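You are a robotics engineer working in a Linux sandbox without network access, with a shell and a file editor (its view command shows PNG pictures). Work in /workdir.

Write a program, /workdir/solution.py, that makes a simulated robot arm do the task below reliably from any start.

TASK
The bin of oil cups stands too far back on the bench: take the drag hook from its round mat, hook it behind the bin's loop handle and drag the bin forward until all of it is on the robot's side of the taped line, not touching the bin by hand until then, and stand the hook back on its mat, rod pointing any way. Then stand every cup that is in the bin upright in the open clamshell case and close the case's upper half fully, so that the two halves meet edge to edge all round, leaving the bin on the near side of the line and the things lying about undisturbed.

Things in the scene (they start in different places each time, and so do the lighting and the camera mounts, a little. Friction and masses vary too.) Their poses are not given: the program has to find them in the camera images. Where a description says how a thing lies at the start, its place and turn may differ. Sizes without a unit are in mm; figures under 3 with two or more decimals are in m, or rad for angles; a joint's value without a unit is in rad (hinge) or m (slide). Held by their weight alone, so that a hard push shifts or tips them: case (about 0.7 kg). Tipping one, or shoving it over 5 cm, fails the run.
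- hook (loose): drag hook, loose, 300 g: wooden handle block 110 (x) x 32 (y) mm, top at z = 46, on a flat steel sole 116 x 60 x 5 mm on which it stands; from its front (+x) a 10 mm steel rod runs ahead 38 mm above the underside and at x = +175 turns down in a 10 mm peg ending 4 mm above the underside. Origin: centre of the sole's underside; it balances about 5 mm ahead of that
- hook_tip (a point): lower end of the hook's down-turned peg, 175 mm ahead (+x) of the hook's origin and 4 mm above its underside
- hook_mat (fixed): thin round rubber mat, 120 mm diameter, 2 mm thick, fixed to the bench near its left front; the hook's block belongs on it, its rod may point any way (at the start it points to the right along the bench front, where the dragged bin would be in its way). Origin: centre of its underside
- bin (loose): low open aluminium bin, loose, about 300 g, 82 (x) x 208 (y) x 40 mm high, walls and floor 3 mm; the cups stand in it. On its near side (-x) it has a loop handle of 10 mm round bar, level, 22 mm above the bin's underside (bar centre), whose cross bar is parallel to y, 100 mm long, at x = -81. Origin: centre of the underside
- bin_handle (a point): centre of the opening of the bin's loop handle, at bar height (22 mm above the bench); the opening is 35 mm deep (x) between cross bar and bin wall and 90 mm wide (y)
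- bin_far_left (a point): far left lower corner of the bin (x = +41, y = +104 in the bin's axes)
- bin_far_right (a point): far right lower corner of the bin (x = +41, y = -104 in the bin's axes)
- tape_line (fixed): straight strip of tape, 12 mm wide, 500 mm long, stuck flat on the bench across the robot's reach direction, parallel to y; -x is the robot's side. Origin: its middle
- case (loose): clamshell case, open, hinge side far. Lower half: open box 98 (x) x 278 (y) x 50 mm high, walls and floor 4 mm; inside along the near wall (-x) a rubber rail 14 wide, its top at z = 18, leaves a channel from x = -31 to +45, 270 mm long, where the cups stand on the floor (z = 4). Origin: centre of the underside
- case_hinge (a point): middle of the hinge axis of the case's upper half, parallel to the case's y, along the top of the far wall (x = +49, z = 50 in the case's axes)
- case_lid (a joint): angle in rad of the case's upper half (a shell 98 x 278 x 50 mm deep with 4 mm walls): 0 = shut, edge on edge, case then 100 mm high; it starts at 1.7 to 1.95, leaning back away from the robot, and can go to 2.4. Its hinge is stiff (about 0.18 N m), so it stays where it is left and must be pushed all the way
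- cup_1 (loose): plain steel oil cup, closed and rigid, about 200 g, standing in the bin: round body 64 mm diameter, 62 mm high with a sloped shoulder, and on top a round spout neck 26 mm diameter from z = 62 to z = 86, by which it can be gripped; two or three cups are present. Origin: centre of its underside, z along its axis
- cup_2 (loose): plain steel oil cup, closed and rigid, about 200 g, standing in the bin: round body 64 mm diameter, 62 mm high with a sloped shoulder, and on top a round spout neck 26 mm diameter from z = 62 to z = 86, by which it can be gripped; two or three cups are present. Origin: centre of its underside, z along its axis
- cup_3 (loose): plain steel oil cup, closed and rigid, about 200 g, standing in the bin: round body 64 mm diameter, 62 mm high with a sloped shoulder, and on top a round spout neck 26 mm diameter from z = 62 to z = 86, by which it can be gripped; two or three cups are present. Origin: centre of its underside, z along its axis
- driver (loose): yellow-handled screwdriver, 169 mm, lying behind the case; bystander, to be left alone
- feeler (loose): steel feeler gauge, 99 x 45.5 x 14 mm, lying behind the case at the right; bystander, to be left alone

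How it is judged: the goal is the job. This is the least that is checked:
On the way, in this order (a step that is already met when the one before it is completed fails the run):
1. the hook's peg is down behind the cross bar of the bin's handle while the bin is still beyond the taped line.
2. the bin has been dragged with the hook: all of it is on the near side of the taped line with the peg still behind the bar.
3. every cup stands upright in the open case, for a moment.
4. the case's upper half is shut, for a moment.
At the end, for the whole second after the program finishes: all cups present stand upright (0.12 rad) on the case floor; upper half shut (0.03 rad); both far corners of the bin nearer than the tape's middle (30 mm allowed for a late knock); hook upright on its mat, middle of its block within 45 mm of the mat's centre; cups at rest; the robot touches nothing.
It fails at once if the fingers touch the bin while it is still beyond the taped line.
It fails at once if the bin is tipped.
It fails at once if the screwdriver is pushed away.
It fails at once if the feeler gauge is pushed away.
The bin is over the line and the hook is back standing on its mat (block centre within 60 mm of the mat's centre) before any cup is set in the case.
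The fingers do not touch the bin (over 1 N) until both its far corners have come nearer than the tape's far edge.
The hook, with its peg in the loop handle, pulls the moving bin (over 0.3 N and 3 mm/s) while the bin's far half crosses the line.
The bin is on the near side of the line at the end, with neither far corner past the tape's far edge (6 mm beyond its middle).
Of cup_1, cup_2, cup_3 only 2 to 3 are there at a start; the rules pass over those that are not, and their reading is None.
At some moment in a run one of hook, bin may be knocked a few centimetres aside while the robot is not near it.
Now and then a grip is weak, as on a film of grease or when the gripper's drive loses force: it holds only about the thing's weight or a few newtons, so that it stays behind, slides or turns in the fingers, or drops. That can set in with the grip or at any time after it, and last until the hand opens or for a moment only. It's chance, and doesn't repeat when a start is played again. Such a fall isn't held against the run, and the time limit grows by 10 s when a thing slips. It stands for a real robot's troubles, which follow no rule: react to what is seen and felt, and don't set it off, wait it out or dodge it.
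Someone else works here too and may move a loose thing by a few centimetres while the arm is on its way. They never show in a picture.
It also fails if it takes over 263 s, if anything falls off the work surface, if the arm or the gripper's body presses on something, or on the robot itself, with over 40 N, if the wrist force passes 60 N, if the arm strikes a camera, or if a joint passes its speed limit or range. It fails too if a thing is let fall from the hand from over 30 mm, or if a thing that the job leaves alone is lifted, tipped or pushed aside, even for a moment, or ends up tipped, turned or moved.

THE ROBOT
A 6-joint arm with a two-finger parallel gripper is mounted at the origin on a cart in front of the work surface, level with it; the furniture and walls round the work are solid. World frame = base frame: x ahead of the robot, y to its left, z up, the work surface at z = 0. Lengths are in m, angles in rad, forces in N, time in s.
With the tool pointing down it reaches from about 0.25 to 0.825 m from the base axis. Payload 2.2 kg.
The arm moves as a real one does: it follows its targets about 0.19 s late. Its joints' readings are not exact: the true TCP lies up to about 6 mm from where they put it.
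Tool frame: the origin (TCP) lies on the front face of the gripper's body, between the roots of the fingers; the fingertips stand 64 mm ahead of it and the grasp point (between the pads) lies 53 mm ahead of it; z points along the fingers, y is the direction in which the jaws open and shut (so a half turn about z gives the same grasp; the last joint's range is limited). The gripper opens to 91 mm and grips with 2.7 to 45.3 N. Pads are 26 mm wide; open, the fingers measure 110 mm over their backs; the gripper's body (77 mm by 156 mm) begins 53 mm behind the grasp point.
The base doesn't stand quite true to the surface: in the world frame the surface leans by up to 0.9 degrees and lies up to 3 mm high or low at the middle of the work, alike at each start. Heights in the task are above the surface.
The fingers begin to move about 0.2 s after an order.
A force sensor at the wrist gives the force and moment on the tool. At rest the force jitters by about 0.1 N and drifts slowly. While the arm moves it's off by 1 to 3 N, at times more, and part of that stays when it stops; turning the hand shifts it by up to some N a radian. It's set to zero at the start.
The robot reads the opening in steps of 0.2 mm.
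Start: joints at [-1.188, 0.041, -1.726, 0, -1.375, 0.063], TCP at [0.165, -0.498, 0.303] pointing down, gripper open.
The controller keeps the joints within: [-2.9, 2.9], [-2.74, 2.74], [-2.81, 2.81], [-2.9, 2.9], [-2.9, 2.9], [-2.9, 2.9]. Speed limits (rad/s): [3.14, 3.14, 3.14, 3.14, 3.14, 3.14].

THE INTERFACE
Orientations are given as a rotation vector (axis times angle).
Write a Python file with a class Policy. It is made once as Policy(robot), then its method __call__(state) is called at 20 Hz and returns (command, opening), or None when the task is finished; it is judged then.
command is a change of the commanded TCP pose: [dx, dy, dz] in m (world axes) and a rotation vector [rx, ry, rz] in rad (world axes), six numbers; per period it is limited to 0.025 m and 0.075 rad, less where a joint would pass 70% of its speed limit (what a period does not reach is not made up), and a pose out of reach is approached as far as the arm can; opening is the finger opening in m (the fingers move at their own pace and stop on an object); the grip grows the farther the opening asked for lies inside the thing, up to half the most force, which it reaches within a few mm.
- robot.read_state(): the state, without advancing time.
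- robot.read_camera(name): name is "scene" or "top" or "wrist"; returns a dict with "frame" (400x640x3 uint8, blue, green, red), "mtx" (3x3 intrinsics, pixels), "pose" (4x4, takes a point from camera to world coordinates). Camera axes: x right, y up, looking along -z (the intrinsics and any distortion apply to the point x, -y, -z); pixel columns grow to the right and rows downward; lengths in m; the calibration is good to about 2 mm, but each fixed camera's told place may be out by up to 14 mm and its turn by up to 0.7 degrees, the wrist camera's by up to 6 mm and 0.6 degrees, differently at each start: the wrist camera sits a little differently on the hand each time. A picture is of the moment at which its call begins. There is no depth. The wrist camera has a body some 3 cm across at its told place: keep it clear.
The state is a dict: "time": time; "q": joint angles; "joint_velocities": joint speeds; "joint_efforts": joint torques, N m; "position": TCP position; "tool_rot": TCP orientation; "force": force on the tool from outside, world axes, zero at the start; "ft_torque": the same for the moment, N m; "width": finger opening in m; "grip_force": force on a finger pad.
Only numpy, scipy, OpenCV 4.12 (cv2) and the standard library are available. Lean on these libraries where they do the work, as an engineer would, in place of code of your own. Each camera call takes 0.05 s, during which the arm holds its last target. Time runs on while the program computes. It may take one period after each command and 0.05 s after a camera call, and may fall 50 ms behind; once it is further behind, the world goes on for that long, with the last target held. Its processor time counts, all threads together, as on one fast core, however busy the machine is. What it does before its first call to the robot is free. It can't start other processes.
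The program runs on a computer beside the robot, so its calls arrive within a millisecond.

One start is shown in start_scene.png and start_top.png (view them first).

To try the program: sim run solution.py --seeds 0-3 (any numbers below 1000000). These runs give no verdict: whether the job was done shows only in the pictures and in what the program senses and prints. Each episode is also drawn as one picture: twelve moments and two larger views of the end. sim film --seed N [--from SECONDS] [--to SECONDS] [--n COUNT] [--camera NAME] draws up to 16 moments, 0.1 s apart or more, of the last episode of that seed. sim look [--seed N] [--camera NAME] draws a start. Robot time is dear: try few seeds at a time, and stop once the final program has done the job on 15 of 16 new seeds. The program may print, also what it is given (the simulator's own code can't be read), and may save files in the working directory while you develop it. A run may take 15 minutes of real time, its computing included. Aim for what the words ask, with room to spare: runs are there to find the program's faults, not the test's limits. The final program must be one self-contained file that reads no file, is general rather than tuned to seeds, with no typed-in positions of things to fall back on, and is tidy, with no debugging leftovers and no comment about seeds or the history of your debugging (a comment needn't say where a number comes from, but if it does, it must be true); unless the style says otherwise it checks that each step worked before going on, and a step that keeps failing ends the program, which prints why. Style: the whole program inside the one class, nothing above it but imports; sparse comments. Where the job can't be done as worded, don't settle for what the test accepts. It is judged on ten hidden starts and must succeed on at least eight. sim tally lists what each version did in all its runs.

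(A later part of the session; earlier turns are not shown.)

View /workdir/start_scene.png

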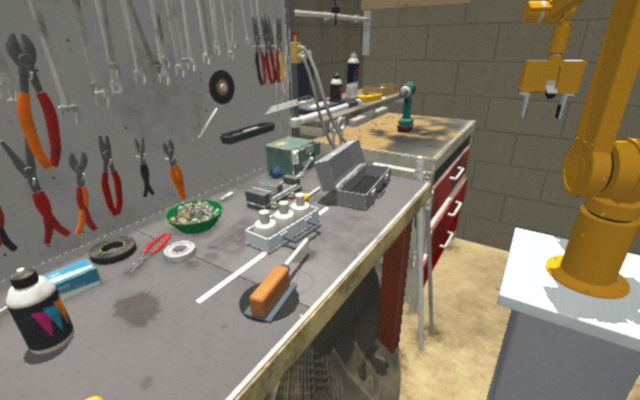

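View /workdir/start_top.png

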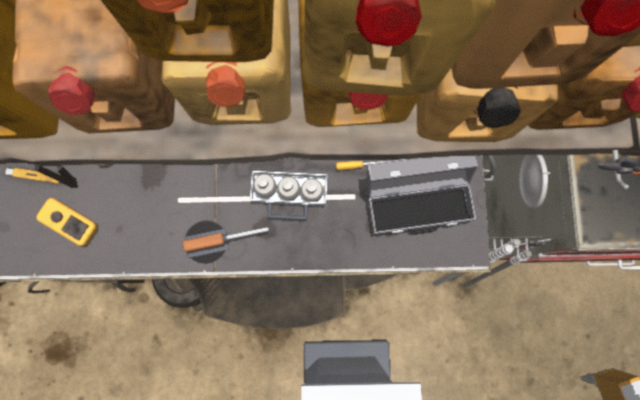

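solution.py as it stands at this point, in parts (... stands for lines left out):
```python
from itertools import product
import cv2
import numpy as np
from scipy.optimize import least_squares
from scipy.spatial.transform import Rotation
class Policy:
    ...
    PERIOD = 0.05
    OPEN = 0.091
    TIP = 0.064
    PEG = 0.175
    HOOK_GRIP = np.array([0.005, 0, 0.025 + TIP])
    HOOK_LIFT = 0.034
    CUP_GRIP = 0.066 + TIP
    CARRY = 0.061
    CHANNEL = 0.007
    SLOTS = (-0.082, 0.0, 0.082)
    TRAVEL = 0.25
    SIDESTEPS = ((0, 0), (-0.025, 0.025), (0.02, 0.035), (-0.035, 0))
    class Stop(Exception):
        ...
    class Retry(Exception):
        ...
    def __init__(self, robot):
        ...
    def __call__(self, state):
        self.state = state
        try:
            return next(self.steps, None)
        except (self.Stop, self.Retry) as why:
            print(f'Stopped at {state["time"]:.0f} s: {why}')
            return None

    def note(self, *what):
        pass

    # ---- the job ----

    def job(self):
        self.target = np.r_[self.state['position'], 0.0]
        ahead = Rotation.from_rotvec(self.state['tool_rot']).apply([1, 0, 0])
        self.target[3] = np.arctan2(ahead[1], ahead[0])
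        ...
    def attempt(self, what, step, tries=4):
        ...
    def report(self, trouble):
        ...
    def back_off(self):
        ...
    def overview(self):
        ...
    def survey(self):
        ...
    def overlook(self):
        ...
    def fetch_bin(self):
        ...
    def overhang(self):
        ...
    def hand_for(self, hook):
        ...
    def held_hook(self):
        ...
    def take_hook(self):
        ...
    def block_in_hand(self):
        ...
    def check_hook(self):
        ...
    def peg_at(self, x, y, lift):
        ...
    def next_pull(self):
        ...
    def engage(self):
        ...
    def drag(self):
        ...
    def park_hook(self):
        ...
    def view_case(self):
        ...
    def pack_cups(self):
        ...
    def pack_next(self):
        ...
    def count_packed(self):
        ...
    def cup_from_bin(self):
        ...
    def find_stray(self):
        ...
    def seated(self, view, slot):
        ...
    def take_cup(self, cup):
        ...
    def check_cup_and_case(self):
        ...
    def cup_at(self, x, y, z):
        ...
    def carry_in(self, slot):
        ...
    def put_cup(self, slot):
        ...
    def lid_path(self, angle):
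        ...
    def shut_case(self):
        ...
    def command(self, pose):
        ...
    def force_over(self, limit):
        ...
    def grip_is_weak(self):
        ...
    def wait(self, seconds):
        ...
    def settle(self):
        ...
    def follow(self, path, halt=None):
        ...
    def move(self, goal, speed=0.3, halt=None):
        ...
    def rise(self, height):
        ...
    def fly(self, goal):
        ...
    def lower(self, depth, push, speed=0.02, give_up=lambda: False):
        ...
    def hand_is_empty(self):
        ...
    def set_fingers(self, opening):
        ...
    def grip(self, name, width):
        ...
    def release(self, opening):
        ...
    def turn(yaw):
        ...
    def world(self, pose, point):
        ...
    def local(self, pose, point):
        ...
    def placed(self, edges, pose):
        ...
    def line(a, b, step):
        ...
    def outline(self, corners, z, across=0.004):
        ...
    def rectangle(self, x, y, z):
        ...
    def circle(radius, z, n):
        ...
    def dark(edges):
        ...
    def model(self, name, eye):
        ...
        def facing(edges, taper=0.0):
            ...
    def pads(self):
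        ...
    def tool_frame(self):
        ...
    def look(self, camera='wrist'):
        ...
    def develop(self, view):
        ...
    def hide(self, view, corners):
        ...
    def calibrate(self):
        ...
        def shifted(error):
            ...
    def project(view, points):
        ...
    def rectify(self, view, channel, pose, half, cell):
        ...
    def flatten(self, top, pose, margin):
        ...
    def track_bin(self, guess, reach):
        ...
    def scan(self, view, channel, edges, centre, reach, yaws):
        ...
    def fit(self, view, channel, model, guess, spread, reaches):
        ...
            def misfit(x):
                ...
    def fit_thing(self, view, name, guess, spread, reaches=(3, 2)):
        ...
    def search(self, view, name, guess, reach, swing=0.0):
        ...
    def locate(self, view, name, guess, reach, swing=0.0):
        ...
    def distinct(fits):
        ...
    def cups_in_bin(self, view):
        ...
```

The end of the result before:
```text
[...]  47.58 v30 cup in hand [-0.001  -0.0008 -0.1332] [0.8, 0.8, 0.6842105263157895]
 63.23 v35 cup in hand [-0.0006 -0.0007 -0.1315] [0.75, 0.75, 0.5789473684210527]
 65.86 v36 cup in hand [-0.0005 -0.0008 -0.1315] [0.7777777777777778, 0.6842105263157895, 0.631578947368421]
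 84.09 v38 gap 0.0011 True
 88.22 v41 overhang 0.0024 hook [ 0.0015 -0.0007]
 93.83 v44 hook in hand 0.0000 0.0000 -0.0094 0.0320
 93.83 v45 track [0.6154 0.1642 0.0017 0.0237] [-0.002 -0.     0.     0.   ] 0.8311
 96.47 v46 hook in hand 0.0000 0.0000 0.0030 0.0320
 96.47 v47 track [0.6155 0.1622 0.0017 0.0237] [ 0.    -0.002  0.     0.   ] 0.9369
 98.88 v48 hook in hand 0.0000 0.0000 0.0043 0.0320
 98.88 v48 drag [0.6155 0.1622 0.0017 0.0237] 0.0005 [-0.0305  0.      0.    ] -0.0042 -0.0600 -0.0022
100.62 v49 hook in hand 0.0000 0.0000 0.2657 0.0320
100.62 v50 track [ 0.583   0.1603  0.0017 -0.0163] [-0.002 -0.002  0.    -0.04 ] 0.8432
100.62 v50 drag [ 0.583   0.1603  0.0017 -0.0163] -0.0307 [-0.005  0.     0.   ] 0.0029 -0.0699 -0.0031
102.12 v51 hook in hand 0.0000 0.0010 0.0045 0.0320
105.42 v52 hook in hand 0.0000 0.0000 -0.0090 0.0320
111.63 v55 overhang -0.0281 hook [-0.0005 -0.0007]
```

```bash
cd /workdir; cp solution.py d/src_with_notes.py; python3 - <<'E'
import re
s=open('solution.py').read()
s=s.replace("    def note(self, *what):\n        pass\n\n","")
s=re.sub(r"^ *self\.note\(.*\n","",s,flags=re.M)
open('solution.py','w').write(s)
E
cat solution.py | head -420; awk 'length>120' solution.py
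```

```bash
cd /workdir; tail -n +421 solution.py
```

```text
from itertools import product

import cv2
import numpy as np
from scipy.optimize import least_squares
from scipy.spatial.transform import Rotation


class Policy:
    """Drag the bin over the line with the hook, park the hook, pack the cups and shut the case.

    A pose is (x, y, z, yaw). The job is a generator that yields one command per period.
    """

    PERIOD = 0.05
    OPEN = 0.091
    TIP = 0.064
    PEG = 0.175
    HOOK_GRIP = np.array([0.005, 0, 0.025 + TIP])
    HOOK_LIFT = 0.034
    CUP_GRIP = 0.066 + TIP
    CARRY = 0.061
    CHANNEL = 0.007
    SLOTS = (-0.082, 0.0, 0.082)
    TRAVEL = 0.25
    SIDESTEPS = ((0, 0), (-0.025, 0.025), (0.02, 0.035), (-0.035, 0))

    class Stop(Exception):
        """The job cannot go on."""

    class Retry(Exception):
        """The step in hand has failed and is to be begun again."""

    def __init__(self, robot):
        self.robot = robot
        self.state = None
        self.target = None
        self.opening = self.OPEN
        self.held = self.last_held = self.cup_offset = None
        self.cups, self.count, self.packed = [], 0, 0
        self.mount = None
        self.top_shift, self.sidestep = np.zeros(3), np.zeros(4)
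        self.bin_patch = self.block_at_grip = None
        self.twist = 0.0
        self.hook = self.mat = self.bin = self.case = self.tape = None
        self.steps = self.job()

    def __call__(self, state):
        self.state = state
        try:
            return next(self.steps, None)
        except (self.Stop, self.Retry) as why:
            print(f'Stopped at {state["time"]:.0f} s: {why}')
            return None

    # ---- the job ----

    def job(self):
        self.target = np.r_[self.state['position'], 0.0]
        ahead = Rotation.from_rotvec(self.state['tool_rot']).apply([1, 0, 0])
        self.target[3] = np.arctan2(ahead[1], ahead[0])
        yield from self.attempt('calibrating the wrist camera', self.calibrate)
        yield from self.attempt('looking from above', self.overview)
        yield from self.attempt('looking from close by', self.survey)
        yield from self.attempt('bringing the bin forward', self.fetch_bin, 6)
        yield from self.pack_cups()
        yield from self.attempt('shutting the case', self.shut_case)
        yield from self.attempt('leaving bin and hook in place', self.fetch_bin)

    def attempt(self, what, step, tries=4):
        for k in range(tries):
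            self.sidestep = np.r_[self.SIDESTEPS[k % len(self.SIDESTEPS)], 0, 0]
            try:
                return (yield from step())
            except self.Retry as why:
                self.report(f'{what}: {why}')
                yield from self.back_off()
        raise self.Stop(f'{what} keeps failing')

    def report(self, trouble):
        print(f'{self.state["time"]:.0f} s: {trouble}')

    def back_off(self):
        """Set down whatever is still in the hand, well on the bench, and get clear."""
        held, self.held = self.held, None
        if held and not self.hand_is_empty():
            if held == 'hook' and self.target[0] < self.mat[0] - 0.03:
                yield from self.move(self.target + [0.02, 0, 0, 0], 0.08)
            yield from self.lower(0.065, 2, 0.015, self.hand_is_empty)
        if held:
            yield from self.set_fingers(0.056)
        if held == 'hook':
            self.hook = self.held_hook()
        yield from self.rise(self.TRAVEL)

    def overview(self):
        yield from self.wait(0.1)
        top = self.look('top')
        middle_of_reach, span = np.array([0.58, 0, 0, 0]), (0.27, 0.65)
        self.case = self.locate(top, 'case', middle_of_reach, span, 0.35)
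        self.hook = self.locate(top, 'hook', middle_of_reach, span, np.pi)
        self.mat = self.locate(top, 'mat', self.hook, (0.08, 0.08))

    def survey(self):
        yield from self.view_case()
        between = np.array([self.mat[0] + 0.13, (self.mat[1] + self.case[1]) / 2 + 0.05, 0, 0])
        yield from self.fly(between + [-0.03, 0, 0.29, 0])
        view = self.look()
        self.bin = self.locate(view, 'bin', between, (0.11, 0.18), 0.4)
        self.cups = self.cups_in_bin(view)
        self.count = max(2, len(self.cups))
        yield from self.fly(self.overlook())
        view = self.look()
        mat = self.locate(view, 'mat', self.mat, (0.05, 0.05))
        self.hide(view, [self.world(self.bin, corner) for corner in product((-0.05, 0.05), (-0.113, 0.113), (0, 0.04))])
        self.tape = self.locate(view, 'tape', np.r_[self.bin[0] - 0.03, self.bin[1:3], 0], (0.09, 0.2), 0.02)
        self.top_shift = (mat - self.mat)[:3] * [1, 1, 0]
        self.hook[:3] += self.top_shift
        self.mat = mat

    def overlook(self):
        """A place from which the wrist sees mat and bin, and which leaves the bin clear to the top camera."""
        return np.array([(self.mat[0] + self.bin[0]) / 2 - 0.01, self.bin[1] + 0.175, 0.29, 0])

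    # ---- bin and hook ----

    def fetch_bin(self):
        for _ in range(5):
            self.opening = self.OPEN
            yield from self.fly(self.overlook())
            self.bin[[0, 1, 3]] = self.locate(self.look(), 'bin', self.bin, (0.08, 0.08), 0.5)[[0, 1, 3]]
            self.bin_patch = self.flatten(self.look('top'), self.bin, 0)
            short = self.overhang() > -0.015
            self.hook[2], self.twist = self.mat[2] + 0.002, 0.0
            yield from self.fly(self.hand_for(np.r_[self.world(self.hook, [0.025, 0, 0.18]), self.hook[3]]))
            self.hook = self.locate(self.look(), 'hook', self.hook, (0.09, 0.09), 0.9)
            if not short and np.linalg.norm((self.hook - self.mat)[:2]) < 0.03:
                return
            yield from self.take_hook()
            if short and (yield from self.engage()):
                yield from self.drag()
            yield from self.park_hook()
        raise self.Stop('the bin or the hook will not stay in place')

    def overhang(self):
        """How far the bin reaches beyond the middle of the tape."""
        return max(self.local(self.tape, self.world(self.bin, [0.041, y, 0]))[0] for y in (-0.104, 0.104))

    def hand_for(self, hook):
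        """The hand holds the hook with its camera to the rear."""
        return np.r_[self.world(hook, self.HOOK_GRIP), (hook[3] - self.twist) % (2 * np.pi) - np.pi]

    def held_hook(self):
        pose = self.target + [0, 0, 0, np.pi + self.twist]
        return np.r_[self.world(pose, -self.HOOK_GRIP), pose[3]]

    def take_hook(self):
        self.opening = 0.056
        yield from self.move(self.hand_for(self.hook) + [0, 0, 0.13, 0])
        for _ in range(3):
            yield from self.move(self.hand_for(self.hook) + [0, 0, 0.04, 0])
            yield from self.settle()
            was, self.hook = self.hook, self.locate(self.look(), 'hook', self.hook, (0.07, 0.07), 0.5)
            if np.linalg.norm((self.hook - was)[:2]) < 0.006:
                break
        yield from self.move(self.hand_for(self.hook) + [0, 0, 0.028, 0])
        if (yield from self.lower(0.028, 4)):
            raise self.Retry('the fingers met something beside the hook')
        yield from self.grip('hook', 0.032)
        self.block_at_grip = self.block_in_hand()
        yield from self.move(self.target + [0, 0, self.HOOK_LIFT, 0], 0.08)
        yield from self.check_hook()

    def block_in_hand(self):
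        """How far the wooden block reaches toward the camera, and its turn, in the hand's axes."""
        top = np.r_[self.state['position'] - [0, 0, self.HOOK_GRIP[2] - 0.044], self.target[3]]
        wood = self.rectify(self.look(), 'wood', top, np.array([90, 45]), 0.001)[:, 95:] > 0.5
        _, blobs = cv2.connectedComponents(cv2.morphologyEx(np.uint8(wood), cv2.MORPH_OPEN, np.ones((5, 5))))
        wood = (blobs > 0) & (blobs == blobs[45, 5])
        reach = np.flatnonzero(wood.sum(0) > 18)
        if len(reach) < 30:
            raise self.Retry('the hook is not between the fingers')
        side = reach[:-10]
        middle = np.arange(len(wood)) @ wood[:, side] / wood[:, side].sum(0)
        return np.array([reach[-1] * 0.001, np.arctan(np.polyfit(side, middle, 1)[0])])

    def check_hook(self):
        yield from self.settle()
        slide, self.twist = self.block_in_hand() - self.block_at_grip
        if abs(slide) > 0.006 or abs(self.twist) > 0.15:
            raise self.Retry('the hook has shifted in the fingers')

    def peg_at(self, x, y, lift):
        """Hand pose that has the peg at (x, y) in the bin's axes.

        The rod comes in from the left, which keeps the block over the bench.
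        """
        peg = np.r_[self.world(self.bin, [x, y, 0]), self.bin[3] - np.pi / 2 + 0.2]
        block = self.world(peg, [-self.PEG, 0, 0])
        return self.hand_for(np.r_[block[:2], self.mat[2] + 0.002 + lift, peg[3]])

    def next_pull(self):
        """The bin's next step, between case and mat, and the place on the bar that pulls it straight."""
        right = max(self.world(self.case, [x, 0.139, 0])[1] for x in (-0.049, 0.13)) + 0.104
        left = self.mat[1] - 0.06 - 0.104
        aside = max(min(max(self.bin[1], right + 0.035), left - 0.006), right + 0.015) - self.bin[1]
        forward = np.clip(self.overhang() + 0.03, 0.005, 0.035)
        step = np.array([-forward, np.clip(aside, -forward, forward) if abs(aside) > 0.006 else 0, 0])
        pull = step @ self.turn(self.bin[3])
        balance = sum(0.2 * cup[1] for cup in self.cups) / (0.3 + 0.2 * len(self.cups))
        return step, np.clip(balance + 0.071 * pull[1] / np.linalg.norm(pull) - 0.25 * self.bin[3], -0.03, 0.03)

    def engage(self):
        for _ in range(4):
            if not self.track_bin(self.bin, 0.07):
                self.report('the bin is lost from sight')
                return False
            above = self.peg_at(-0.06, self.next_pull()[1], self.HOOK_LIFT)
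            if np.linalg.norm((above - self.target)[:2]) < 0.004:
                break
            yield from self.move(above, 0.12)
            yield from self.check_hook()
        if (yield from self.lower(self.HOOK_LIFT - 0.004, 2)):
            self.report('the peg does not go down into the handle')
            yield from self.move(above, 0.06)
            return False
        yield from self.check_hook()
        return True

    def drag(self):
        jammed, moment = self.force_over(13), self.state['ft_torque'][2]
        for _ in range(10):
            step, place = self.next_pull()
            x, y, _ = self.local(self.bin, self.world(self.held_hook(), [self.PEG, 0, 0]))
            if self.overhang() < -0.024:
                break
            if abs(place - y) > 0.014 and self.overhang() > -0.01:
                yield from self.move(self.peg_at(-0.063, y, 0.004), 0.05)
                yield from self.move(self.peg_at(-0.063, place, 0.004), 0.06)
                x, y = -0.063, place
            if x > -0.067:
                x = -0.072
                yield from self.move(self.peg_at(x, y, 0.004), 0.04)
            goal = self.peg_at(x, y, 0.004) + [*step, 0]
            stuck = yield from self.move(goal, 0.05, jammed)
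            pulling = abs(self.state['ft_torque'][2] - moment) > 0.06
            yield from self.check_hook()
            if not self.track_bin(self.bin + [*step, 0], 0.02) or stuck or not pulling:
                self.report('the bin does not follow the hook')
                break
        yield from self.move(self.target + [0.009, 0, 0, 0], 0.04)
        yield from self.move(self.target + [0, 0, self.HOOK_LIFT - 0.004, 0], 0.06)
        yield from self.check_hook()

    def park_hook(self):
        """Stand the hook on the mat, rod toward the robot, off the middle if the bin is close."""
        clear = max(self.world(self.bin, [x, 0.104, 0])[1] for x in (-0.041, 0.041)) + 0.075
        level = self.mat[2] + 0.002
        spot = np.array([self.mat[0], np.clip(clear, self.mat[1], self.mat[1] + 0.022), level + self.HOOK_LIFT, np.pi])
        hook, lane = self.held_hook(), max(spot[1], clear)
        for pose in ([hook[0], lane, spot[2], hook[3]], [spot[0], lane, spot[2], spot[3]], spot):
            yield from self.move(self.hand_for(np.array(pose)), 0.12)
        yield from self.check_hook()
        for push in (2, 5):
            yield from self.lower(self.held_hook()[2] - level + 0.008, push)
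            if self.held_hook()[2] < level + 0.006:
                break
        self.hook = self.held_hook()
        yield from self.release(0.056)
        yield from self.rise(0.2)

    # ---- cups ----

    def view_case(self):
        yield from self.fly(np.r_[self.world(self.case, [-0.025, 0, 0.27]), self.case[3]])
        view = self.look()
        self.case = self.locate(view, 'case', self.case, (0.07, 0.07), 0.3)
        return view

    def pack_cups(self):
        for _ in range(self.count + 2):
            yield from self.attempt('packing a cup', self.pack_next, 5)
            if self.packed == self.count:
                return
        raise self.Stop('the cups do not stay in their places')

    def pack_next(self):
        self.opening = 0.06
        before = self.packed
        if self.last_held is None:
            cup = yield from self.cup_from_bin()
        else:
            yield from self.count_packed()
            if self.packed > before:
                self.last_held = None
                return
            cup = yield from self.find_stray()
        yield from self.take_cup(cup)
        yield from self.put_cup(self.SLOTS[self.packed])
        before = self.packed
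        yield from self.count_packed()
        if self.packed <= before:
            self.last_held = self.world(self.case, [0, self.SLOTS[self.packed], 0])
            raise self.Retry('a cup does not stand in its place')
        self.last_held = None

    def count_packed(self):
        view = yield from self.view_case()
        self.packed = 0
        while self.packed < self.count and self.seated(view, self.SLOTS[self.packed]):
            self.packed += 1

    def cup_from_bin(self):
        yield from self.fly(np.r_[self.world(self.bin, [-0.02, 0, 0.24]), self.bin[3]])
        view = self.look()
        self.bin = self.locate(view, 'bin', self.bin, (0.07, 0.07), 0.5)
        self.cups = self.cups_in_bin(view)
        if self.overhang() > -0.008:
            yield from self.attempt('bringing the bin forward', self.fetch_bin)
            raise self.Retry('the bin had got back to the line')
        if not self.cups:
            raise self.Retry('no cup shows in the bin')
        self.count = min(3, max(self.count, self.packed + len(self.cups)))
        return np.r_[self.world(self.bin, self.cups.pop(0)), 0]

    def find_stray(self):
        """The cup that was lost or set down badly."""
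        floor = np.interp(self.last_held[1], (self.case[1], self.bin[1]), (self.case[2], self.bin[2])) + 0.003
        for aside in (0.06, -0.08):
            yield from self.fly(np.r_[self.last_held[:2] + [-0.02, aside], 0.25, 0])
            view = self.look()
            guesses = [np.r_[self.last_held[:2] + [x, y], floor, 0]
                       for x in (-0.04, 0, 0.04) for y in (-0.08, -0.04, 0, 0.04, 0.08)]
            cups = self.distinct([self.search(view, name, guess, (0.022, 0.022))
                                  for name in ('cup', 'packed cup') for guess in guesses])
            taken = [self.world(self.case, [self.CHANNEL, y, 0]) for y in self.SLOTS[:self.packed]]
            cups = [cup for cup in cups if all(np.linalg.norm((cup[:3] - spot)[:2]) > 0.04 for spot in taken)]
            if cups:
                return cups[0]
        raise self.Retry('the lost cup is not standing anywhere near')

    def seated(self, view, slot):
        guess = np.r_[self.world(self.case, [self.CHANNEL, slot, 0.004]), 0]
        cup, share = self.search(view, 'packed cup', guess, (0.014, 0.016))
        x, y, _ = self.local(self.case, cup)
        return share > 0.6 and abs(x - self.CHANNEL) < 0.008 and abs(y - slot) < 0.012

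    def take_cup(self, cup):
        x, y, _ = self.local(self.case, cup)
        by_lid = x > 0.012 and 0.139 < y < 0.23
        yaw = self.case[3] + (np.pi / 2 if by_lid else 0)
        for height in (0.08, 0.03):
            yield from self.move(np.r_[cup[:2], cup[2] + self.CUP_GRIP + height, yaw])
            yield from self.settle()
            view = self.look()
            seen, share = max((self.search(view, name, cup, (0.012, 0.012)) for name in ('cup', 'packed cup')),
                              key=lambda fit: fit[1])
            if share < 0.48:
                raise self.Retry('the cup is no longer where it was')
            cup = seen
        yield from self.move(np.r_[cup[:2], cup[2] + self.CUP_GRIP + 0.026, yaw])
        if (yield from self.lower(0.026, 4)):
            raise self.Retry('the hand met something above the cup')
        self.cup_offset = self.local(self.target, cup) * [1, 0, 1]
        yield from self.grip('cup', 0.025)
        if (yield from self.move(self.target + [0, 0, 0.058, 0], 0.1, self.grip_is_weak)):
            raise self.Retry('the grip has gone weak')

    def check_cup_and_case(self):
        """Either may have shifted; where one does not show well, its last known place stands."""
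        yield from self.settle()
        view = self.look()
        case, share = self.search(view, 'case', self.case, (0.06, 0.06), 0.3)
        if share > 0.55:
            self.case[[0, 1, 3]] = case[[0, 1, 3]]
        hand = np.r_[self.state['position'], self.target[3]]
        fits = [self.fit_thing(view, 'held cup', np.r_[self.world(hand, self.cup_offset - [0, 0, slid]), 0],
                               (0.003, 0.001, 0.002, 0), (4, 3, 2)) for slid in (0, 0.006, 0.012)]
        cup, share = max(fits, key=lambda fit: fit[1] + (0.1 if fit is fits[0] else 0))
        if share > 0.55:
            self.cup_offset = self.local(hand, cup)

    def cup_at(self, x, y, z):
        base = np.r_[self.world(self.case, [x, y, z]), self.case[3]]
        return np.r_[self.world(base, -self.cup_offset), self.case[3]]

    def carry_in(self, slot):
        """Pause over level ground to look at the case, then pass its end wall and go along the channel."""
        pause = self.target.copy()
        if self.local(self.case, pause)[1] > 0.18:
            if self.local(self.case, self.world(self.bin, [0, -0.104, 0]))[1] > 0.22:
                pause = self.cup_at(0, 0.18, self.CARRY)
            elif self.local(self.bin, pause)[1] > -0.066:
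                pause[:2] = self.world(self.bin, [0, -0.066, 0])[:2]
        pause[3] = self.case[3]
        for limit in (3.5, 5, 8):
            yield from self.move(pause, 0.2)
            yield from self.check_cup_and_case()
            bumped = self.force_over(limit)
            entry = self.cup_at(0.004, min(self.local(self.case, self.target)[1], 0.18), self.CARRY)
            if not ((yield from self.move(entry, 0.2, bumped))
                    or (yield from self.move(self.cup_at(0.005, slot, self.CARRY), 0.17, bumped))):
                return
            self.report('the cup has bumped into something')
        raise self.Stop('the way into the case is blocked')

    def put_cup(self, slot):
        yield from self.carry_in(slot)
        for allowed in (0.007, 0.007, 0.02):
            yield from self.check_cup_and_case()
            yield from self.move(self.cup_at(self.CHANNEL, slot, 0.056))
            yield from self.lower(0.06, 2.5)
            height = self.state['position'][2] - self.cup_at(self.CHANNEL, slot, 0.004)[2]
            if height < allowed:
                yield from self.release(0.05)
                yield from self.rise(0.23)
                return
            self.report('the cup stops above the floor of the case')
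            yield from self.rise(self.cup_at(0, slot, self.CARRY)[2])
        raise self.Stop('the cup will not go down into the case')
                                       cv2.INTER_CUBIC, borderMode=cv2.BORDER_REPLICATE) for side in (-2, -1, 0, 1, 2)], 0)
```

```text

    # ---- lid ----

    def lid_path(self, angle):
        """Hand pose with the edge of the shut fingers on the back of the lid, near its free edge."""
        c, s = np.cos(angle), np.sin(angle)
        x = 0.049 - 0.084 * c + 0.05 * s + max(0, -0.014 * c) + 0.013
        z = 0.05 + 0.084 * s + 0.05 * c + self.TIP
        return np.r_[self.world(self.case, [x, 0, z]), self.case[3]]

    def shut_case(self):
        self.opening = 0.0
        yield from self.fly(np.r_[self.world(self.case, [-0.025, 0, 0.27]), self.case[3]])
        case, share = self.search(self.look(), 'case', self.case, (0.07, 0.07), 0.3)
        if share > 0.6:
            self.case = case
        behind = self.lid_path(2.0) + [0.012, 0, 0, 0]
        yield from self.move(np.r_[behind[:2], self.TRAVEL, behind[3]])
        yield from self.move(behind + [0, 0, 0.05, 0])
        if (yield from self.lower(0.05, 4)):
            raise self.Retry('the fingers met the lid from above')
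        path = [self.lid_path(angle) for angle in np.linspace(2.0, 0.1, 100)]
        yield from self.move(path[0], 0.05)
        if (yield from self.follow(path, self.force_over(12))):
            raise self.Retry('the lid resists')
        pressed = yield from self.lower(0.018, 8, 0.008)
        gap = self.state['position'][2] - self.lid_path(0)[2]
        if not pressed or gap > 0.004:
            raise self.Retry('the lid has not come down on the case')
        yield from self.rise(self.TRAVEL)

    # ---- motion ----

    def command(self, pose):
        change = pose - self.target
        self.target = np.array(pose, float)
        yield np.r_[change[:3], 0, 0, change[3]], self.opening
        if self.held == 'cup':
            self.last_held = self.state['position']
        if self.held and self.hand_is_empty():
            raise self.Retry(f'the {self.held} has slipped from the fingers')
        if self.held == 'hook' and self.grip_is_weak():
            raise self.Retry('the grip has gone weak')

    def force_over(self, limit):
        start = self.state['force']
        return lambda: np.linalg.norm(self.state['force'] - start) > limit

    def grip_is_weak(self):
        return self.state['grip_force'] < 18

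    def wait(self, seconds):
        for _ in range(round(seconds / self.PERIOD)):
            yield from self.command(self.target)

    def settle(self):
        yield from self.wait(0.25)
        for _ in range(20):
            if np.abs(self.state['joint_velocities']).max() < 0.012:
                break
            yield from self.wait(self.PERIOD)
        if np.linalg.norm(self.state['position'] - self.target[:3]) > 0.006:
            self.target[:3] = self.state['position']

    def follow(self, path, halt=None):
        """Returns True if halt() cut the path short; the arm then stays where it has got to."""
        for pose in path:
            yield from self.command(pose)
            if halt and halt():
                yield from self.command(np.r_[self.state['position'], self.target[3]])
                return True
        return False

    def move(self, goal, speed=0.3, halt=None):
        change = goal - self.target
        length = np.linalg.norm(change[:3])
        seconds = max(1.5 * length / speed, 1.5 * abs(change[3]) / 1.3, np.sqrt(6 * length / 1.2))
        u = np.linspace(0, 1, int(seconds / self.PERIOD) + 2)[1:, None]
        return (yield from self.follow(self.target + change * u * u * (3 - 2 * u), halt))

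    def rise(self, height):
        yield from self.move(np.r_[self.target[:2], max(height, self.target[2]), self.target[3]], 0.2)

    def fly(self, goal):
        """Go over everything to a viewpoint, which lies a little aside when a step is repeated."""
        if np.linalg.norm((goal - self.target)[:2]) > 0.03:
            yield from self.rise(0.23)
        yield from self.move(goal + self.sidestep, 0.4)
        yield from self.settle()

    def lower(self, depth, push, speed=0.02, give_up=lambda: False):
        """Go down steadily; returns True on feeling a push from below."""
        yield from self.settle()
        force = self.state['force'][2]
        n = int(depth / speed / self.PERIOD) + 1
        drops = np.r_[np.linspace(0, depth, n + 1)[1:], [depth] * 5]
        path = self.target - np.outer(drops, [0, 0, 1, 0])
        return (yield from self.follow(path, lambda: self.state['force'][2] - force > push or give_up()))

    def hand_is_empty(self):
        return self.state['width'] < 0.02

    def set_fingers(self, opening):
        self.opening = opening
        yield from self.wait(0.35)
        for _ in range(40):
            width = self.state['width']
            yield from self.wait(0.1)
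            if abs(self.state['width'] - width) < 0.0003:
                break

    def grip(self, name, width):
        yield from self.set_fingers(0.008)
        self.held = name
        if abs(self.state['width'] - width) > 0.005 or self.grip_is_weak():
            raise self.Retry(f'the fingers have no proper hold of the {name}')

    def release(self, opening):
        self.held = None
        yield from self.set_fingers(opening)

    # ---- geometry ----

    @staticmethod
    def turn(yaw):
        c, s = np.cos(yaw), np.sin(yaw)
        return np.array([[c, -s, 0], [s, c, 0], [0, 0, 1]])

    def world(self, pose, point):
        return pose[:3] + self.turn(pose[3]) @ point

    def local(self, pose, point):
        return (point[:3] - pose[:3]) @ self.turn(pose[3])

    def placed(self, edges, pose):
        r = self.turn(pose[3])
        return np.hstack([edges[:, :3] @ r.T + pose[:3], edges[:, 3:] @ r.T])

    # ---- edge models: rows of point and tangent, the brighter side on the left ----

    @staticmethod
    def line(a, b, step):
        a, b = np.array(a, float), np.array(b, float)
        length = np.linalg.norm(b - a)
        n = max(2, round(length / step))
        u = (np.arange(n)[:, None] + 0.5) / n
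        return np.hstack([a + u * (b - a), np.tile((b - a) / length, (n, 1))])

    def outline(self, corners, z, across=0.004):
        """Sides that run along x are the short ones of the boxes, and get their points closer together."""
        return np.vstack([self.line((*a, z), (*b, z), across if a[1] == b[1] else 0.007)
                          for a, b in zip(corners, corners[1:])])

    def rectangle(self, x, y, z):
        return self.outline([(x, -y), (x, y), (-x, y), (-x, -y), (x, -y)], z)

    @staticmethod
    def circle(radius, z, n):
        a = np.arange(n) * 2 * np.pi / n
        c, s = np.cos(a), np.sin(a)
        return np.c_[radius * c, radius * s, np.full(n, z), -s, c, np.zeros(n)]

    @staticmethod
    def dark(edges):
        return edges * [1, 1, 1, -1, -1, -1]

    def model(self, name, eye):
        """The edges of a thing that show from the point eye, both in the thing's axes."""
        def facing(edges, taper=0.0):
            return np.sum((eye - edges[:, :3]) * np.c_[edges[:, 4], -edges[:, 3], np.full(len(edges), taper)], 1) > 0

        if name == 'bin':
            return np.vstack([self.rectangle(0.041, 0.104, 0.04), self.dark(self.rectangle(0.038, 0.101, 0.04))])
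        if name == 'case':
            rim = self.outline([(0.049, 0.139), (-0.049, 0.139), (-0.049, -0.139), (0.049, -0.139)], 0.05)
            return np.vstack([rim, self.dark(self.rectangle(0.045, 0.135, 0.05))])
        if name == 'mat':
            return self.dark(self.circle(0.06, 0.002, 70))
        if name == 'tape':
            return self.rectangle(0.006, 0.25, 0)
        if name.endswith('cup'):
            foot, shoulder = self.circle(0.032, 0.002, 32), self.circle(0.0262, 0.051, 44)
            root, neck = self.circle(0.013, 0.062, 24), self.circle(0.013, 0.086, 32)
            foot = foot[facing(foot, 0.1)]
            foot = {'cup': self.dark(foot), 'packed cup': foot, 'held cup': foot[:0]}[name]
            return np.vstack([foot, shoulder[facing(shoulder, 0.15)],
                              self.dark(root[facing(root, -0.05)]), neck[facing(neck, -0.05)]])
        ends = [self.line((x, -x * 0.22, 0.042), (x, x * 0.22, 0.042), 0.003) for x in (0.055, -0.055)]
        sides = [self.line((y * 3, y, 0.042), (-y * 3, y, 0.042), 0.006) for y in (0.016, -0.016)]
        block = np.vstack(ends + sides)
        block[facing(block, -0.15), 2] = 0.006
        rod = self.outline([(0.07, -0.005), (0.179, -0.005), (0.179, 0.005), (0.07, 0.005)], 0.038, 0.007)
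        return np.vstack([block, rod])

    def pads(self):
        edges = []
        for side in (1, -1):
            face, x = side * self.state['width'] / 2, 0.0128
            back = face + side * 0.0015
            pad = np.vstack([self.line(a, b, 0.002) for a, b in (
                ((0.011, face, 0.062), (-0.011, face, 0.062)), ((-x, face, 0.06), (-x, face, 0.046)),
                ((0.002, back, 0.0195), (0.011, back, 0.0195)), ((x, back, 0.022), (x, back, 0.06)))])
            edges.append(self.dark(pad) if side > 0 else pad)
        return np.vstack(edges)

    # ---- vision ----

    def tool_frame(self):
        frame = np.eye(4)
        frame[:3, :3] = Rotation.from_rotvec(self.state['tool_rot']).as_matrix()
        frame[:3, 3] = self.state['position']
        return frame

    def look(self, camera='wrist'):
        view = dict(self.robot.read_camera(camera))
        view['pose'] = np.array(view['pose'])
        view['near'] = camera == 'wrist'
        if not view['near']:
            view['pose'][:3, 3] += self.top_shift
        elif self.mount is not None:
            view['pose'] = view['pose'] @ self.mount
        return self.develop(view)

    def develop(self, view):
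        """Add brightness, a channel that favours the hook's wood, and masks of wood and of the clear view."""
        blue, green, red = cv2.split(cv2.GaussianBlur(view['frame'].astype(np.float32), (0, 0), 0.6))
        view['grey'] = (blue + green + red) / 3
        view['clear'] = np.ones(blue.shape, np.uint8)
        if view['near']:
            view['clear'][305:] = 0
        if view['near'] and self.mount is not None:
            tool, gap = self.tool_frame(), self.state['width'] / 2
            for side in (1, -1):
                finger = np.array([(x, side * y, z) for x in (-0.015, 0.015) for y, z in
                                   ((gap, 0), (gap, self.TIP), (gap + 0.009, self.TIP), (gap + 0.02, 0))])
                self.hide(view, finger @ tool[:3, :3].T + tool[:3, 3])
        orange = (red - green) / (red + green + 20)
        view['warm'] = 0.3 * view['grey'] + 500 * np.clip(orange - 0.05, 0, 0.09)
        view['wood'] = np.float32((orange > 0.105) | ((red > 240) & (red - blue > 100)))
        if view['near']:
            view['wood'][300:] = 0
        return view

    def hide(self, view, corners):
        cv2.fillConvexPoly(view['clear'], cv2.convexHull(np.int32(self.project(view, np.array(corners)))), 0)

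    def calibrate(self):
        """Correct the wrist camera's told place by where the finger pads show in its picture."""
        self.mount = None
        yield from self.wait(0.1)
        view = self.look()
        view['pose'] = told = np.linalg.inv(self.tool_frame()) @ view['pose']
        pads, eye = self.pads(), told[:3, 3]

        def shifted(error):
            r = self.turn(error[3])
            return np.c_[(pads[:, :3] - eye - error[:3]) @ r + eye, pads[:, 3:] @ r]

        fits = [self.fit(view, 'grey', shifted, (x, y, 0, 0), (0.006, 0.006, 0.006, 0.008), (8, 5, 3, 2))
                for x in (-0.004, 0, 0.004) for y in (-0.004, 0, 0.004)]
        error, share = max(fits, key=lambda fit: fit[1])
        if share < 0.7:
            raise self.Retry('the finger pads do not show')
        true = told.copy()
        true[:3, :3] = self.turn(error[3]) @ told[:3, :3]
        true[:3, 3] += error[:3]
        self.mount = np.linalg.inv(told) @ true

    @staticmethod
    def project(view, points):
        q = (points - view['pose'][:3, 3]) @ view['pose'][:3, :3]
        k = view['mtx']
        return np.c_[k[0, 2] - k[0, 0] * q[:, 0] / q[:, 2], k[1, 2] + k[1, 1] * q[:, 1] / q[:, 2]]

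    def rectify(self, view, channel, pose, half, cell):
        """A channel seen straight from above, on a level grid of 2 * half + 1 cells about pose."""
        corners = np.array([[-1, -1], [1, -1], [1, 1], [-1, 1]]) * half
        seen = self.project(view, np.array([self.world(pose, [*(c * cell), 0]) for c in corners]))
        warp = cv2.getPerspectiveTransform(np.float32(corners + half), np.float32(seen))
        return cv2.warpPerspective(view[channel], warp, tuple(2 * half + 1), borderMode=cv2.BORDER_REPLICATE,
                                   flags=cv2.INTER_LINEAR | cv2.WARP_INVERSE_MAP)

    def flatten(self, top, pose, margin):
        """Local contrast over a bin at pose, with a margin of so many 2 mm cells."""
        flat = np.log(15 + self.rectify(top, 'grey', pose + [0, 0, 0.04, 0], np.array([25, 57]) + margin, 0.002))
        return np.tanh((flat - cv2.GaussianBlur(flat, (0, 0), 12)) / 0.2)

    def track_bin(self, guess, reach):
        """Follow the bin from one top picture to the next; returns whether it was found."""
        top, margin = self.look('top'), round(reach / 0.002)
        cells = np.arange(-margin, margin + 1) / margin
        doubt = np.float32(0.12 * (cells ** 2 + cells[:, None] ** 2))
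        found = []
        for yaw in guess[3] + 0.02 * np.arange(-15, 16):
            pose = np.r_[guess[:3], yaw]
            match = cv2.matchTemplate(self.flatten(top, pose, margin), self.bin_patch, cv2.TM_CCOEFF_NORMED)
            _, score, _, cell = cv2.minMaxLoc(match - doubt)
            found.append((score, np.r_[self.world(pose, [*(np.array(cell) - margin) * 0.002, 0]), yaw]))
        score, pose = max(found, key=lambda f: f[0])
        self.bin = pose if score > 0.35 else guess
        self.bin_patch = self.flatten(top, self.bin, 0)
        return score > 0.35

    def scan(self, view, channel, edges, centre, reach, yaws):
        """The best few poses of an edge model on a grid of places round centre."""
        cell, faint = (0.002, 0.02) if view['near'] else (0.003, 0.04)
        half = np.ceil(np.array(reach) / cell).astype(int)
        pad = int(np.linalg.norm(edges[:, :2], axis=1).max() / cell) + 2
        slopes = {}
        for z in np.unique(edges[:, 2]):
            level = np.r_[centre[:2], centre[2] + z, 0]
            flat = np.log(15 + self.rectify(view, channel, level, half + pad, cell))
            gx, gy = cv2.Sobel(flat, -1, 1, 0) / 8, cv2.Sobel(flat, -1, 0, 1) / 8
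            weight = self.rectify(view, 'clear', level, half + pad, cell) / (np.hypot(gx, gy) + faint)
            slopes[z] = gx * weight, gy * weight
        w, h = 2 * half + 1
        scores = np.zeros((len(yaws), h, w), np.float32)
        for score, yaw in zip(scores, yaws):
            for x, y, z, tx, ty, _ in self.placed(edges, np.array([0, 0, 0, yaw])).tolist():
                i, j = round(x / cell) + pad, round(y / cell) + pad
                gx, gy = slopes[z]
                score += tx * gy[j:j + h, i:i + w] - ty * gx[j:j + h, i:i + w]
        best, poses = scores.max(0), []
        if channel == 'warm':
            best += len(edges) * self.rectify(view, 'wood', np.r_[centre[:2], centre[2] + 0.044, 0], half, cell)
        for _ in range(3):
            j, i = np.unravel_index(best.argmax(), best.shape)
            poses.append(np.r_[centre[:2] + ([i, j] - half) * cell, centre[2], yaws[scores[:, j, i].argmax()]])
            best[max(j - 3, 0):j + 4, max(i - 3, 0):i + 4] = -np.inf
        return poses

    def fit(self, view, channel, model, guess, spread, reaches):
        """Pull a model's edges onto the picture's; returns its parameters and the share of edges matched."""
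        guess, spread = np.array(guess, float), np.array(spread, float)
        x = np.zeros(len(guess))
        for reach in reaches:
            edges = model(guess + x * spread)
            at = self.project(view, edges[:, :3])
            along = self.project(view, edges[:, :3] + 1e-4 * edges[:, 3:]) - at
            normal = along[:, ::-1] * [1, -1] / np.linalg.norm(along, axis=1)[:, None]
            steps = np.arange(-reach - 1, reach + 1.1, 0.5)
            where = at[:, None] + steps[:, None] * normal[:, None]
            level = np.mean([cv2.remap(view[channel], np.float32(where + side * normal[:, None, ::-1] * [1, -1]), None,
                                       cv2.INTER_CUBIC, borderMode=cv2.BORDER_REPLICATE) for side in (-2, -1, 0, 1, 2)], 0)
            rise = level[:, 2:] - level[:, :-2]
            mid = rise[:, 1:-1]
            peak = (mid >= rise[:, :-2]) & (mid > rise[:, 2:]) & (mid > 0.8 + 0.005 * level[:, 2:-2])
            k = (peak * np.sqrt(np.clip(mid, 0, 12)) * np.exp(-(steps[2:-2] / reach) ** 2)).argmax(1)
            rows = np.arange(len(at))
            inside = cv2.remap(view['clear'], np.float32(at[None]), None, cv2.INTER_NEAREST)[0] > 0
            ok = peak[rows, k] & inside
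            a, b, c = (rise[rows, k + d][ok] for d in range(3))
            target = at[ok] + (steps[k + 2][ok] + 0.25 * (a - c) / (a - 2 * b + c))[:, None] * normal[ok]

            def misfit(x):
                seen = self.project(view, model(guess + x * spread)[ok, :3])
                return np.r_[np.sum((seen - target) * normal[ok], axis=1), 0.5 * x]

            result = least_squares(misfit, x, loss='soft_l1' if reach > 3 else 'cauchy', f_scale=0.6, max_nfev=10)
            x = result.x
        matched = np.sum(np.abs(result.fun[:ok.sum()]) < 1)
        return guess + x * spread, matched / max(inside.sum(), 0.6 * len(at))

    def fit_thing(self, view, name, guess, spread, reaches=(3, 2)):
        edges = self.model(name, self.local(guess, view['pose'][:3, 3]))
        channel = 'warm' if name == 'hook' else 'grey'
        return self.fit(view, channel, lambda pose: self.placed(edges, pose), guess, spread, reaches)

    def search(self, view, name, guess, reach, swing=0.0):
        eye = self.local(guess, view['pose'][:3, 3]) if name.endswith('cup') else np.array([0, 0, 1.0])
        pitch = 0.04 if name == 'hook' else 0.02
        yaws = guess[3] + pitch * np.arange(-round(swing / pitch), round(swing / pitch) + 1)
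        starts = self.scan(view, 'warm' if name == 'hook' else 'grey', self.model(name, eye), guess, reach, yaws)
        if name in ('bin', 'case', 'hook') and max(reach) < 0.1:
            starts.append(guess)
        depth = 0.004 if view['near'] and name in ('bin', 'case', 'mat') else 0
        spread = (0.01, 0.01, depth, 0.1 if swing else 0)
        return max((self.fit_thing(view, name, start, spread) for start in starts), key=lambda fit: fit[1])

    def locate(self, view, name, guess, reach, swing=0.0):
        pose, share = self.search(view, name, guess, reach, swing)
        if share < 0.5:
            raise self.Retry(f'the {name} is not to be seen')
        return pose

    @staticmethod
    def distinct(fits):
        """The convincing cups among some fits, each once, from right to left."""
        cups = []
        for cup, share in sorted(fits, key=lambda fit: -fit[1]):
            if share > 0.55 and all(np.linalg.norm((cup - other)[:2]) > 0.055 for other in cups):
                cups.append(cup)
        return sorted(cups, key=lambda cup: cup[1])

    def cups_in_bin(self, view):
        """Where the cups stand, in the bin's axes."""
        guesses = [np.r_[self.world(self.bin, [0, y, 0.003]), 0] for y in np.linspace(-0.068, 0.068, 5)]
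        fits = [self.search(view, 'cup', guess, (0.01, 0.02)) for guess in guesses]
        return [self.local(self.bin, cup) for cup in self.distinct(fits)]
```

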